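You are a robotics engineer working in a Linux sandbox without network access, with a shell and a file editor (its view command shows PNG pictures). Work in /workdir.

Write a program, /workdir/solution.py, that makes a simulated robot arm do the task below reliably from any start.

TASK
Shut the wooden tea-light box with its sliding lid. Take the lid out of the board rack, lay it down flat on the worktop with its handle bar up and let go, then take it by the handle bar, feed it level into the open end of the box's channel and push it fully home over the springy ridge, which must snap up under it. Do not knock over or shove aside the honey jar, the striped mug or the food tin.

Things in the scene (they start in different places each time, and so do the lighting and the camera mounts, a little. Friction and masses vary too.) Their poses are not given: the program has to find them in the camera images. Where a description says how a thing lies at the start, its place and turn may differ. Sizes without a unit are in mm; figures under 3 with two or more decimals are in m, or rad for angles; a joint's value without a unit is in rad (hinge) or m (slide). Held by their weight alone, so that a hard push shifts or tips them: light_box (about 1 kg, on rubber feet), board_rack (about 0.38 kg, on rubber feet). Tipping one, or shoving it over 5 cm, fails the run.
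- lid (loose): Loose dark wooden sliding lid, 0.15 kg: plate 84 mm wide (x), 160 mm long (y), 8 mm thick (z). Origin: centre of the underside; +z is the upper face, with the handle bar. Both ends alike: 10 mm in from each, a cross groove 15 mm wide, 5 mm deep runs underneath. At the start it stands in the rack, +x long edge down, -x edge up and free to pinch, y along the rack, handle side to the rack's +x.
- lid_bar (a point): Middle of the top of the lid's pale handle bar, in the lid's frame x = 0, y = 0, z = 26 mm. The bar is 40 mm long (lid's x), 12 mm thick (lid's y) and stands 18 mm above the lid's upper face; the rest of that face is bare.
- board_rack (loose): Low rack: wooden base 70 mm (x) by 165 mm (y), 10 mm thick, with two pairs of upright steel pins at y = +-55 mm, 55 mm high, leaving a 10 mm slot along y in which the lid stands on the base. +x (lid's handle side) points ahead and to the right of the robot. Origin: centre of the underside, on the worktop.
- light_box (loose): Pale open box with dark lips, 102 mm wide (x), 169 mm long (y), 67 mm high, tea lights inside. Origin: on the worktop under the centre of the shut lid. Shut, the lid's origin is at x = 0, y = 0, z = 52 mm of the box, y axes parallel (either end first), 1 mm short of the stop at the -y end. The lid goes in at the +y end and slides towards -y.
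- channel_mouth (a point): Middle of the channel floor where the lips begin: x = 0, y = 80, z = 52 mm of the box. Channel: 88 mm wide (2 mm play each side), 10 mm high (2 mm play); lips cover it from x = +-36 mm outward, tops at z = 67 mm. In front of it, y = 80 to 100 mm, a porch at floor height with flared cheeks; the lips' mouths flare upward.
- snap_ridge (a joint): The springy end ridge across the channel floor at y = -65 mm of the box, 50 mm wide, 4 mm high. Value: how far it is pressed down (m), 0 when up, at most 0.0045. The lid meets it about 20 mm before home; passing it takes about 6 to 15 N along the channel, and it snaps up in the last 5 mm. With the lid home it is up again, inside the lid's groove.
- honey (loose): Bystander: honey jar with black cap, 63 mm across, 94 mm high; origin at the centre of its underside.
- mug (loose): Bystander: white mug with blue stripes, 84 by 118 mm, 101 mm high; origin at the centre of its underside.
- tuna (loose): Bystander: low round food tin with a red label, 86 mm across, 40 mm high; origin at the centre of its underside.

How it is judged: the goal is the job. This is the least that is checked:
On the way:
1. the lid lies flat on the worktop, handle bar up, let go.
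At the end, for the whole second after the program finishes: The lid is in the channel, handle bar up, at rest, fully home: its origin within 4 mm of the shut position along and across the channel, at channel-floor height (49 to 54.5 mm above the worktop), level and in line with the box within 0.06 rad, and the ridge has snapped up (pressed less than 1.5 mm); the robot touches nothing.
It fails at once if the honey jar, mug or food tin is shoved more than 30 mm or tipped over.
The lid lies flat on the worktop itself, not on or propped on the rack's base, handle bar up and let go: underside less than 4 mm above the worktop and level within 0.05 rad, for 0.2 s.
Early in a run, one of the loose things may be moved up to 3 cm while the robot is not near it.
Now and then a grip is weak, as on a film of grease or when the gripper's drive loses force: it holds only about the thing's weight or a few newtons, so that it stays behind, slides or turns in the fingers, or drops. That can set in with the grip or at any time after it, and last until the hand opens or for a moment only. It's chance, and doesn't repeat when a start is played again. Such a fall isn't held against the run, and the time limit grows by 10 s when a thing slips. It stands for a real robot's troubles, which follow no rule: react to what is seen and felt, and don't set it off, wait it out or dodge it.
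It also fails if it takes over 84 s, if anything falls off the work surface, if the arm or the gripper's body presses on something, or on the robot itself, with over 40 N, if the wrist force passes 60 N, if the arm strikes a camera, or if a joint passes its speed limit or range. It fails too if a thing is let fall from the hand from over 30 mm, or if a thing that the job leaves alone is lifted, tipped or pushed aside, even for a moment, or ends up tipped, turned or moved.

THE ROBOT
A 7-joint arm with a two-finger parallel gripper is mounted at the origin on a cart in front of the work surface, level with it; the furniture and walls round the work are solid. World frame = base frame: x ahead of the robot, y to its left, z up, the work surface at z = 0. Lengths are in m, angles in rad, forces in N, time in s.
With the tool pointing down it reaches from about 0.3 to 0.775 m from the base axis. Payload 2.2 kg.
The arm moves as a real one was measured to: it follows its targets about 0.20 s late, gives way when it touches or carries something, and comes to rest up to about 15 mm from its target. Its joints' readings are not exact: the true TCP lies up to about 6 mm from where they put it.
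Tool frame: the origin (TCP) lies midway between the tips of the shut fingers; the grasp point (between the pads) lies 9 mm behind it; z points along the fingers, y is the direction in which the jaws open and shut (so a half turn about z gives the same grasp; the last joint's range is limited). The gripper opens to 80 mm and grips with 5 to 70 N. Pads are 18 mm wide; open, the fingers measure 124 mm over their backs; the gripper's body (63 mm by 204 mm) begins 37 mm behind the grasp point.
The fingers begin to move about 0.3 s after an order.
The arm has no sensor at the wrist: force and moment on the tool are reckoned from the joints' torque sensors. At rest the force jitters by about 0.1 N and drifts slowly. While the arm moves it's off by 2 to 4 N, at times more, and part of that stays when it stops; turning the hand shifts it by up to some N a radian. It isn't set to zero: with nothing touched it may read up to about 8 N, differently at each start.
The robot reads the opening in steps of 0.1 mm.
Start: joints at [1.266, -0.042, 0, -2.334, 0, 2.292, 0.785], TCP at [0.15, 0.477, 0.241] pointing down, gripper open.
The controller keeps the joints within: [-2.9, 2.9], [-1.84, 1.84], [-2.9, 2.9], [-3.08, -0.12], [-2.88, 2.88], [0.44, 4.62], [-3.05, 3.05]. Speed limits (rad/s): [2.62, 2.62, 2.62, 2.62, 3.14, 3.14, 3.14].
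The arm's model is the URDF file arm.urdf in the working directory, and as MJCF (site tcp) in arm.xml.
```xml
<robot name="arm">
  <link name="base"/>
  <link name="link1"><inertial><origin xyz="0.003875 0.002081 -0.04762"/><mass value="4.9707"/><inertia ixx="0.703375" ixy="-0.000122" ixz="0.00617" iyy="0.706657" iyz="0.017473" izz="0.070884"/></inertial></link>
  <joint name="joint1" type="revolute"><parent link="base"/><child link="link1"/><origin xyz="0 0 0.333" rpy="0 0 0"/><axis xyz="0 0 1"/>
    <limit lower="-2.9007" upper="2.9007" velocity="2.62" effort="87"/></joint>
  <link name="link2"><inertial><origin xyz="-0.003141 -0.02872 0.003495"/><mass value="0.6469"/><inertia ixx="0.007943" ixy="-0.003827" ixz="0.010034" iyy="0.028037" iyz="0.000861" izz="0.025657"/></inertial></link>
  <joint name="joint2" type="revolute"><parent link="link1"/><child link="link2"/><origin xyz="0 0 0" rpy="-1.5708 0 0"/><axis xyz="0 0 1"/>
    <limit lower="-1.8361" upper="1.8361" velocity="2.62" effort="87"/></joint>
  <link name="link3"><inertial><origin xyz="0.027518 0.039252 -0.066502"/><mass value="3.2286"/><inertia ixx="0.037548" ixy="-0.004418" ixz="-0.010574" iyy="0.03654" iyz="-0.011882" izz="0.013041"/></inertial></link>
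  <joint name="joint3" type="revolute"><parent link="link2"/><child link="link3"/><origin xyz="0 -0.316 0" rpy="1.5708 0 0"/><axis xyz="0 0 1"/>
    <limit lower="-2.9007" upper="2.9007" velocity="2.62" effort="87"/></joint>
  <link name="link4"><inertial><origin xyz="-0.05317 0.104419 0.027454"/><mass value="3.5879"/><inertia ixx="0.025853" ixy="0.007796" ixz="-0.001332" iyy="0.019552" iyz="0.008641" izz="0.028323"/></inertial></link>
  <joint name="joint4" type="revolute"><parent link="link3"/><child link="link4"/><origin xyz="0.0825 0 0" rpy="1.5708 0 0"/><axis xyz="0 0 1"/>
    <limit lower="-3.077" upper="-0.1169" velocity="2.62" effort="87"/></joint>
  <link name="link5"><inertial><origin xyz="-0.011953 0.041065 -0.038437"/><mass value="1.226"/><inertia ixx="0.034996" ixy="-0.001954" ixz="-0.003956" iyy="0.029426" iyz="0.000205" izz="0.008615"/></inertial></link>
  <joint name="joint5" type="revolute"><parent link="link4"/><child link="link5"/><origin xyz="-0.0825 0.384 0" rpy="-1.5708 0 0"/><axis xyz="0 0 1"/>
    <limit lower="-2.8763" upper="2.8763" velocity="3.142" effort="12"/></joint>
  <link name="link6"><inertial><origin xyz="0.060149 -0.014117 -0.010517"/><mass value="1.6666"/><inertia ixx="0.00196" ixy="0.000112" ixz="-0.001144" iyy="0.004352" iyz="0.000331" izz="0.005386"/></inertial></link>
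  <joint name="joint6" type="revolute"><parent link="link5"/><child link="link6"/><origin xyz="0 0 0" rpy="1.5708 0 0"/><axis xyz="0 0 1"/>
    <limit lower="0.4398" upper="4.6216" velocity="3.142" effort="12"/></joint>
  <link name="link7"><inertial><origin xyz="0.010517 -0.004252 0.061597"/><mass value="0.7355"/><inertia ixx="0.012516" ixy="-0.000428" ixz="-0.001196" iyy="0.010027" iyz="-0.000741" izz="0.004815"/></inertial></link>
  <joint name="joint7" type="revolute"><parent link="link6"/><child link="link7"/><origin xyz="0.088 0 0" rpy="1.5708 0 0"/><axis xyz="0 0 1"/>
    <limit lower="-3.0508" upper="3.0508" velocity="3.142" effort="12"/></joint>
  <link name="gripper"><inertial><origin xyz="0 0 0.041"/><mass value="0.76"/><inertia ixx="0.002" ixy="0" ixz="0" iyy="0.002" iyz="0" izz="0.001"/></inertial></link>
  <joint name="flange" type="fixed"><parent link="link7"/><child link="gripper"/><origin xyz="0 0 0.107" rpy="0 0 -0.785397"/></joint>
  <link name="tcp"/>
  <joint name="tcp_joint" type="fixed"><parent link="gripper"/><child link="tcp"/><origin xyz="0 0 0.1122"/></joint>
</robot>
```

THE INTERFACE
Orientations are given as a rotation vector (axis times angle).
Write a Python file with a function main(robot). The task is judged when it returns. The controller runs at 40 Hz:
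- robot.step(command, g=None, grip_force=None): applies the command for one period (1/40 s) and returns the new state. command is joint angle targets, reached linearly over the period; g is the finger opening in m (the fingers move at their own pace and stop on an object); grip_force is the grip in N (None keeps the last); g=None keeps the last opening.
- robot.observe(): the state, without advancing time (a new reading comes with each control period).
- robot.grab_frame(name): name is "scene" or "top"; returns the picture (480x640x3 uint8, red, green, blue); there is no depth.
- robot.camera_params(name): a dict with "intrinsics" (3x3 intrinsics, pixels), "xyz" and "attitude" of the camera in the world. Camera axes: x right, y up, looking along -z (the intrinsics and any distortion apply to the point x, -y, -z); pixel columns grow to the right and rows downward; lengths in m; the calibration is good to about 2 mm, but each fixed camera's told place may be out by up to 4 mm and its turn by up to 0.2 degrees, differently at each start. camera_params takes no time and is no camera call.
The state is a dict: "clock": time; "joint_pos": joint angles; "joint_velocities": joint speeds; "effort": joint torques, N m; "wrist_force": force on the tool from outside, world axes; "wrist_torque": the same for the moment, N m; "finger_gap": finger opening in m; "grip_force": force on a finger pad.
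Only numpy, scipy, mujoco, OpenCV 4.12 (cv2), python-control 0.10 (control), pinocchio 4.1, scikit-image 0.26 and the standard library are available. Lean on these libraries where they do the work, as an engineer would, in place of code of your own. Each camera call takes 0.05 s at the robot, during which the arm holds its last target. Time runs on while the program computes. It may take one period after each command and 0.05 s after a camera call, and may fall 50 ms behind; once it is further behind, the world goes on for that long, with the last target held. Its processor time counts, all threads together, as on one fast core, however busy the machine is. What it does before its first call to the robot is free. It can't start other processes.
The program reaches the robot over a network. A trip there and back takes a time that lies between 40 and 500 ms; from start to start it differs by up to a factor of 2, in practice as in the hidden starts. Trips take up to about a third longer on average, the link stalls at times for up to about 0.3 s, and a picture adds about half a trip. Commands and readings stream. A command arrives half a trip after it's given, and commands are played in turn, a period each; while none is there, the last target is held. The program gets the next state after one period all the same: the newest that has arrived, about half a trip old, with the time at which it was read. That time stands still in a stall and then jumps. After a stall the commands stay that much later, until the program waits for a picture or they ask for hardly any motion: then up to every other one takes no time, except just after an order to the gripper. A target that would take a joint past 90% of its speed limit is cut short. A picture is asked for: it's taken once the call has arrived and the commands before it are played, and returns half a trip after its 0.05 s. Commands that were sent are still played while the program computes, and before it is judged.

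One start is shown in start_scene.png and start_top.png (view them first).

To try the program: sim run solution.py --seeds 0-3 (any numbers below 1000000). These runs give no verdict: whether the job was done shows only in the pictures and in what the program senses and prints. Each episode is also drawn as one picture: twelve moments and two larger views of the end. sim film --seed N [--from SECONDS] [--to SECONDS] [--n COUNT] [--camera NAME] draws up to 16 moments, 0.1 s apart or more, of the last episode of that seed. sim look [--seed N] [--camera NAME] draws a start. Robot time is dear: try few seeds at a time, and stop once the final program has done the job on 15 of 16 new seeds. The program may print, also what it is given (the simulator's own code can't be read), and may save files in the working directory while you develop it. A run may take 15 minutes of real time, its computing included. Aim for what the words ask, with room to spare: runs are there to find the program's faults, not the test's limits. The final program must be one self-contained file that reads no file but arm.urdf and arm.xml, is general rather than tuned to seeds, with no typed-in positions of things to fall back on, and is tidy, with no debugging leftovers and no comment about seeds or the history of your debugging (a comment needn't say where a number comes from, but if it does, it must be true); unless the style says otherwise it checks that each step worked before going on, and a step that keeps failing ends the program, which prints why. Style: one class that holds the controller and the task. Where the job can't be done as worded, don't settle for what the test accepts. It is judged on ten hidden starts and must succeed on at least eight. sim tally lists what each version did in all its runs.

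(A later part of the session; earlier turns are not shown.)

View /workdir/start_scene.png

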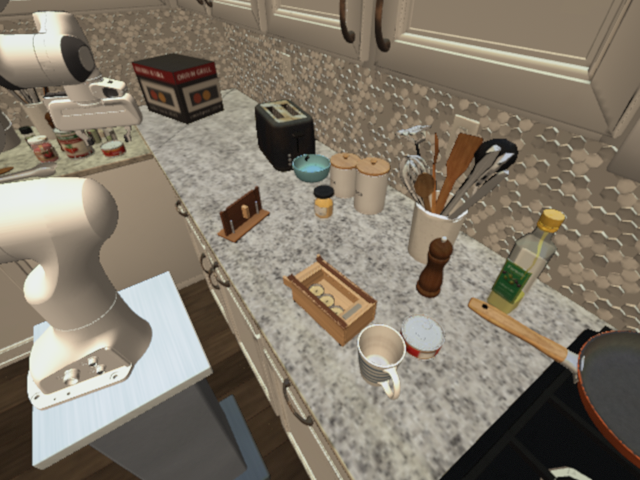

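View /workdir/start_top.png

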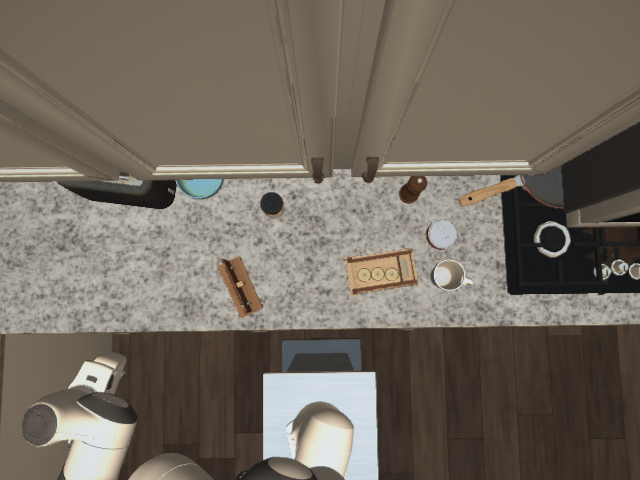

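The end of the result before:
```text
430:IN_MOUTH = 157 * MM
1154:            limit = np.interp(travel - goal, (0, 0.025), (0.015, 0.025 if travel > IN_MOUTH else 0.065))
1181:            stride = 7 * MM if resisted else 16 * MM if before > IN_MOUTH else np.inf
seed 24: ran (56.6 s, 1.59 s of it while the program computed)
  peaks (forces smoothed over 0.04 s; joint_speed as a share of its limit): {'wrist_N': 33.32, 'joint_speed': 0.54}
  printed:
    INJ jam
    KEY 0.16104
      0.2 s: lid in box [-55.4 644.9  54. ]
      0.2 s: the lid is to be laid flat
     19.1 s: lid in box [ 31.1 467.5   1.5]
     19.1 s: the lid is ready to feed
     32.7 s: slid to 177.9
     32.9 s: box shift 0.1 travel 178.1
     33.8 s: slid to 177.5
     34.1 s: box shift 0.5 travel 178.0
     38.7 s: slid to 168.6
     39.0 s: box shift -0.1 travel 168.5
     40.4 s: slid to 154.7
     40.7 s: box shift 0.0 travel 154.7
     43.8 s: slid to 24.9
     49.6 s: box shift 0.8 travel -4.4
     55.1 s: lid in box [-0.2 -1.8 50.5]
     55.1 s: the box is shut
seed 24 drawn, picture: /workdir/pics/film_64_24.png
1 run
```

```bash
cd /workdir && sim run solution.py --seeds 100-103 | tee v1.txt; sim tally | tail -3
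```

```text
seed 100: ran (53.03 s, 1.72 s of it while the program computed)
  peaks (forces smoothed over 0.04 s; joint_speed as a share of its limit): {'wrist_N': 31.12, 'joint_speed': 0.49}
  printed:
      0.3 s: the lid is to be laid flat
     20.5 s: the lid is ready to feed
     51.6 s: the box is shut
seed 101: ran (47.69 s, 1.53 s of it while the program computed)
  peaks (forces smoothed over 0.04 s; joint_speed as a share of its limit): {'wrist_N': 32.68, 'joint_speed': 0.54}
  printed:
      0.2 s: the lid is to be laid flat
     18.8 s: the lid is ready to feed
     46.3 s: the box is shut
seed 102: ran (49.17 s, 1.63 s of it while the program computed)
  peaks (forces smoothed over 0.04 s; joint_speed as a share of its limit): {'wrist_N': 31.94, 'joint_speed': 0.52}
  printed:
      0.3 s: the lid is to be laid flat
     20.0 s: the lid is ready to feed
     47.8 s: the box is shut
seed 103: ran (52.04 s, 1.91 s of it while the program computed)
  peaks (forces smoothed over 0.04 s; joint_speed as a share of its limit): {'wrist_N': 31.98, 'joint_speed': 0.51}
  printed:
      0.3 s: the lid is to be laid flat
     19.6 s: the lid is ready to feed
     50.6 s: the box is shut
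seed 100 drawn, picture: /workdir/pics/film_68_100.png
seed 101 drawn, picture: /workdir/pics/film_68_101.png
seed 102 drawn, picture: /workdir/pics/film_68_102.png
seed 103 drawn, picture: /workdir/pics/film_68_103.png
4 run
version 9, mv.py: 4 runs, on seeds 17,20-22; peak wrist force 34 N, highest fall 0 mm, largest shift of a thing to be left alone 0 mm
version 10, inj.py: 4 runs, on seeds 23-25; peak wrist force 34 N, highest fall 0 mm, largest shift of a thing to be left alone 25 mm
version 11, solution.py as it stands: 4 runs, on seeds 100-103; peak wrist force 33 N, highest fall 0 mm, largest shift of a thing to be left alone 3 mm
```

View /workdir/pics/film_68_100.png

View /workdir/pics/film_68_101.png

View /workdir/pics/film_68_102.png

View /workdir/pics/film_68_103.png

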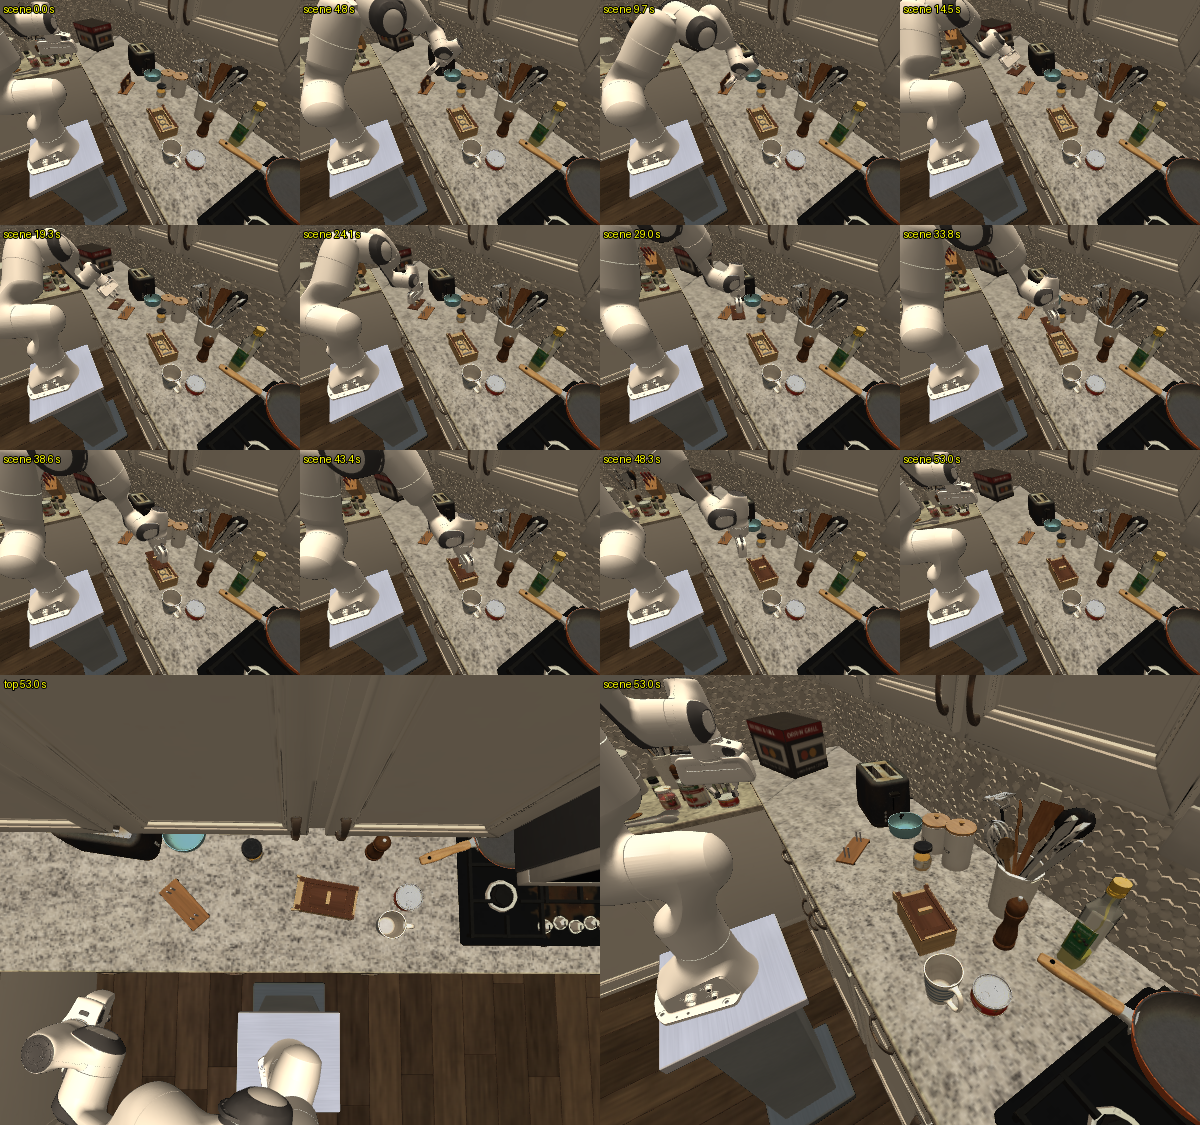

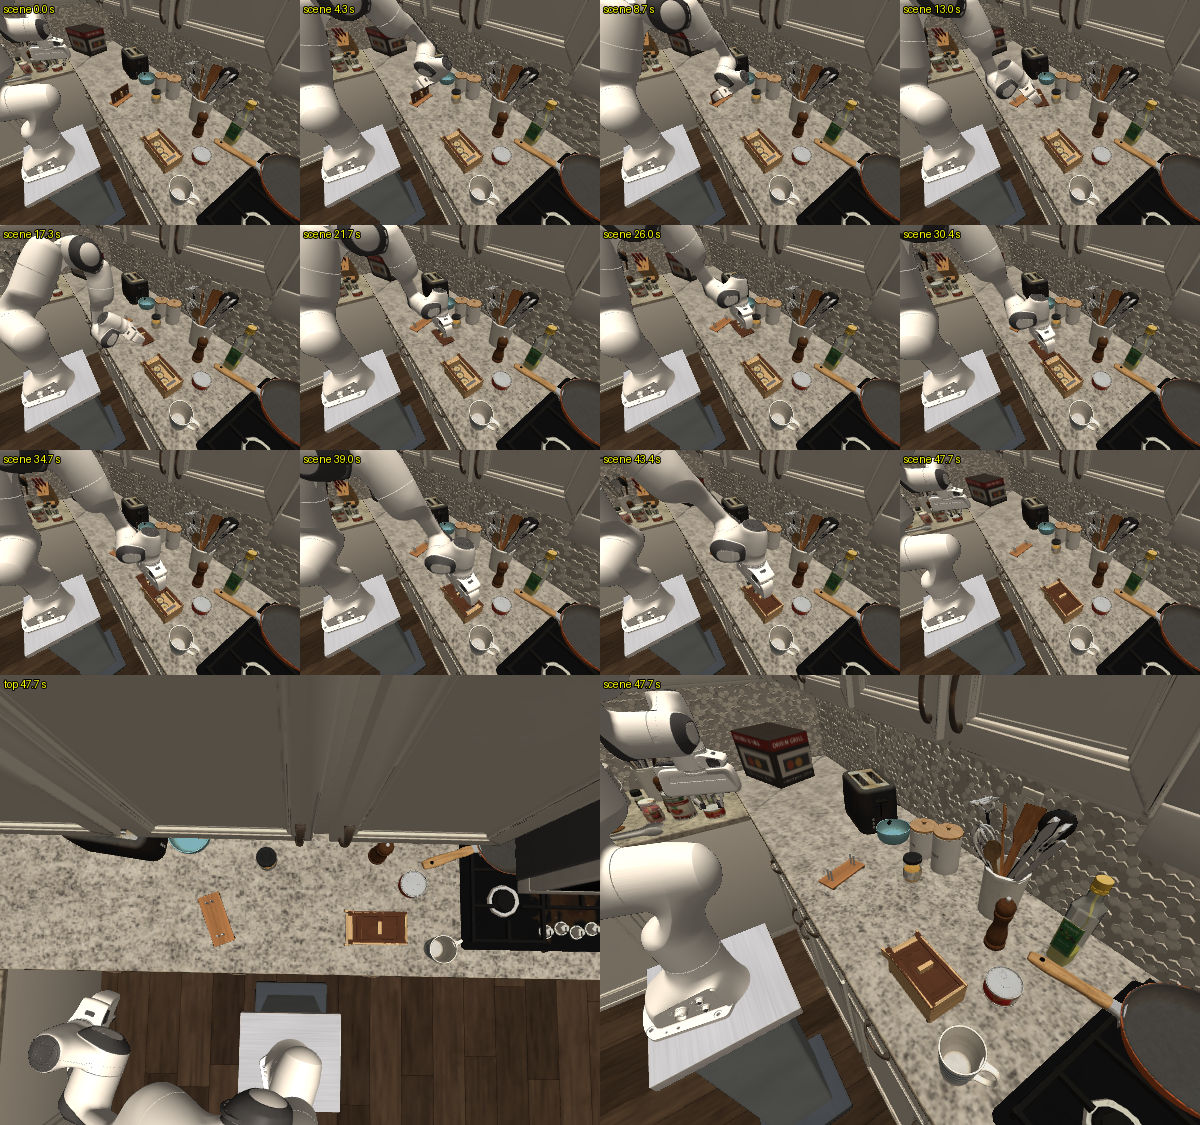

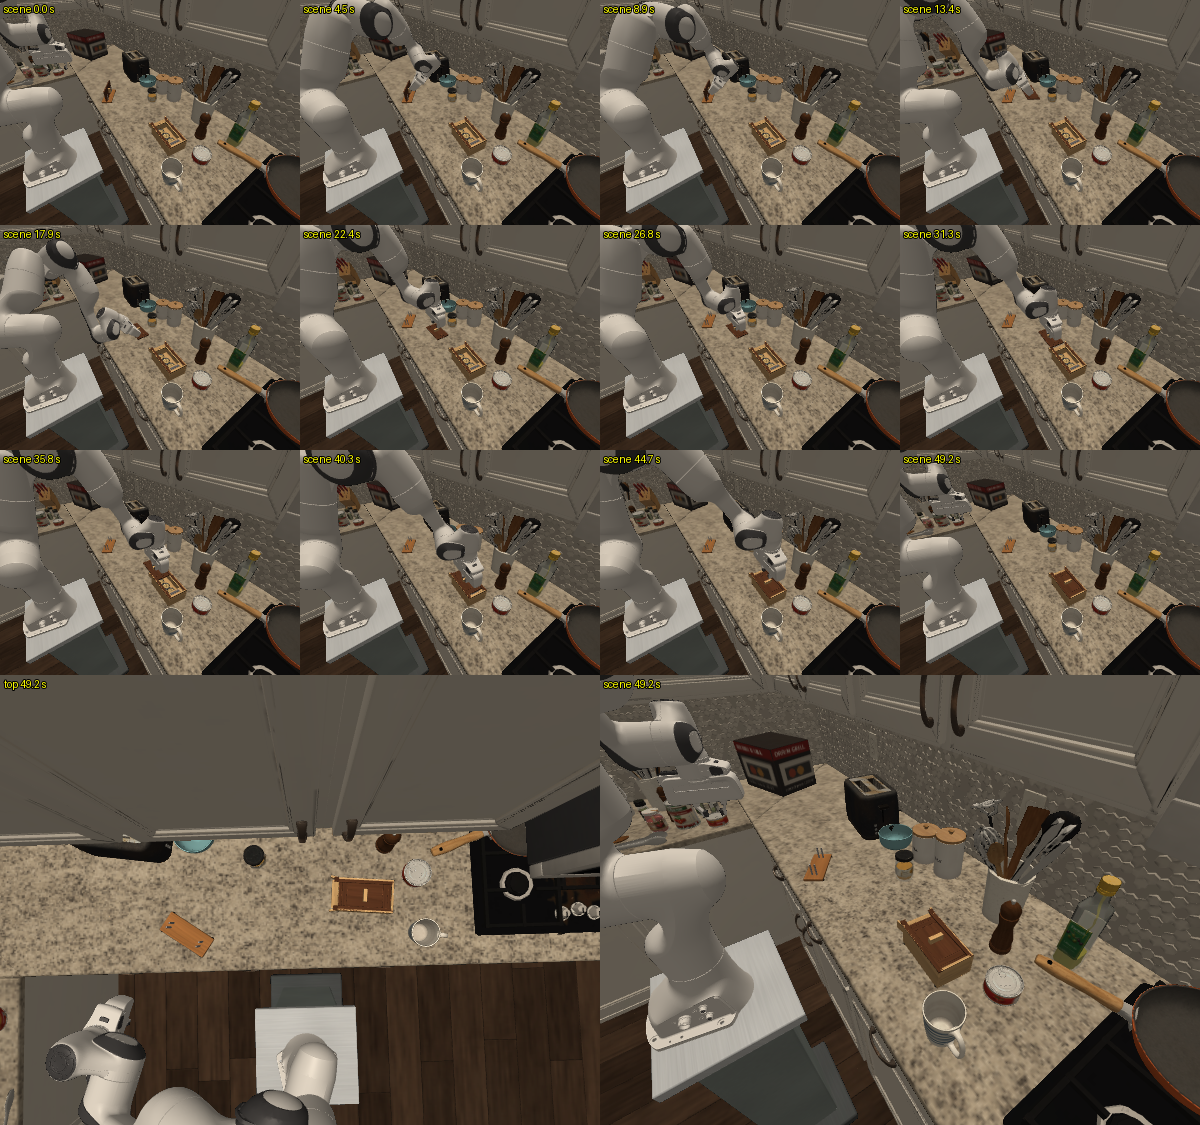

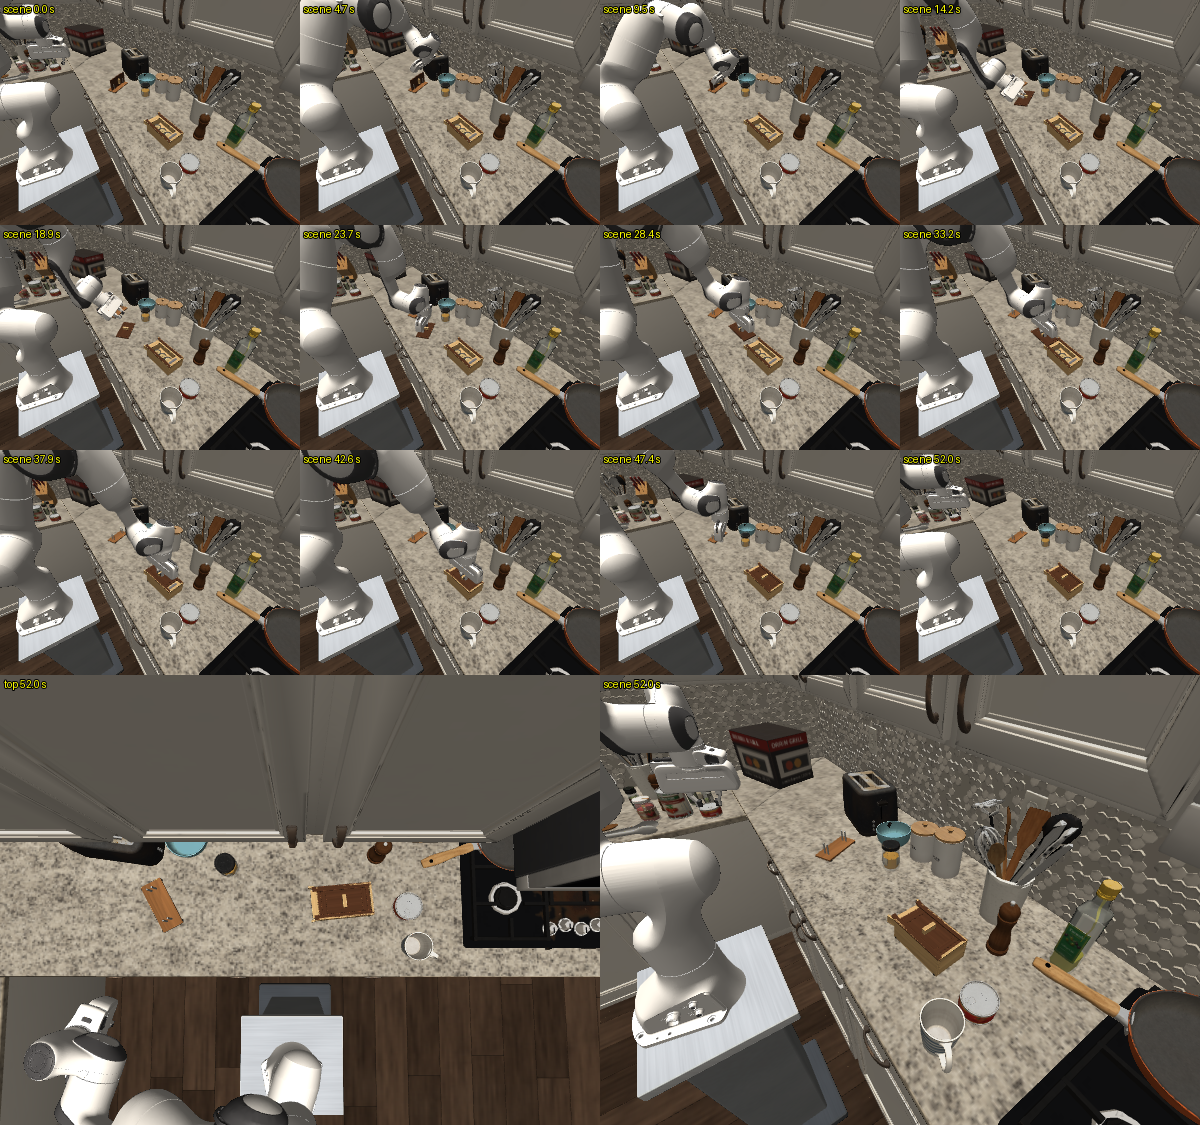

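```bash
cd /workdir && sim run solution.py --seeds 104-107 | tee v2.txt; sim tally | tail -1
```

```text
seed 104: ran (60.19 s, 1.97 s of it while the program computed)
  peaks (forces smoothed over 0.04 s; joint_speed as a share of its limit): {'wrist_N': 32.64, 'joint_speed': 0.51}
  printed:
      0.2 s: the lid is to be laid flat
     19.7 s: the lid is ready to feed
     26.8 s: the lid slipped out of the fingers
     29.1 s: the lid is ready to feed
     58.8 s: the box is shut
seed 105: ran (53.61 s, 1.74 s of it while the program computed)
  peaks (forces smoothed over 0.04 s; joint_speed as a share of its limit): {'wrist_N': 32.37, 'joint_speed': 0.5}
  printed:
      0.3 s: the lid is to be laid flat
     21.5 s: the lid is ready to feed
     52.2 s: the box is shut
seed 106: ran (51.43 s, 1.93 s of it while the program computed)
  peaks (forces smoothed over 0.04 s; joint_speed as a share of its limit): {'wrist_N': 32.9, 'joint_speed': 0.53}
  printed:
      0.3 s: the lid is to be laid flat
     21.0 s: the lid is ready to feed
     50.0 s: the box is shut
seed 107: ran (49.48 s, 2.05 s of it while the program computed)
  peaks (forces smoothed over 0.04 s; joint_speed as a share of its limit): {'wrist_N': 34.08, 'joint_speed': 0.54}
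  printed:
      0.3 s: the lid is to be laid flat
     19.9 s: the lid is ready to feed
     48.1 s: the box is shut
seed 104 drawn, picture: /workdir/pics/film_72_104.png
seed 105 drawn, picture: /workdir/pics/film_72_105.png
seed 106 drawn, picture: /workdir/pics/film_72_106.png
seed 107 drawn, picture: /workdir/pics/film_72_107.png
4 run
version 11, solution.py as it stands: 8 runs, on seeds 100-107; peak wrist force 34 N, highest fall 0 mm, largest shift of a thing to be left alone 3 mm
```

View /workdir/pics/film_72_104.png

View /workdir/pics/film_72_105.png

View /workdir/pics/film_72_106.png

View /workdir/pics/film_72_107.png

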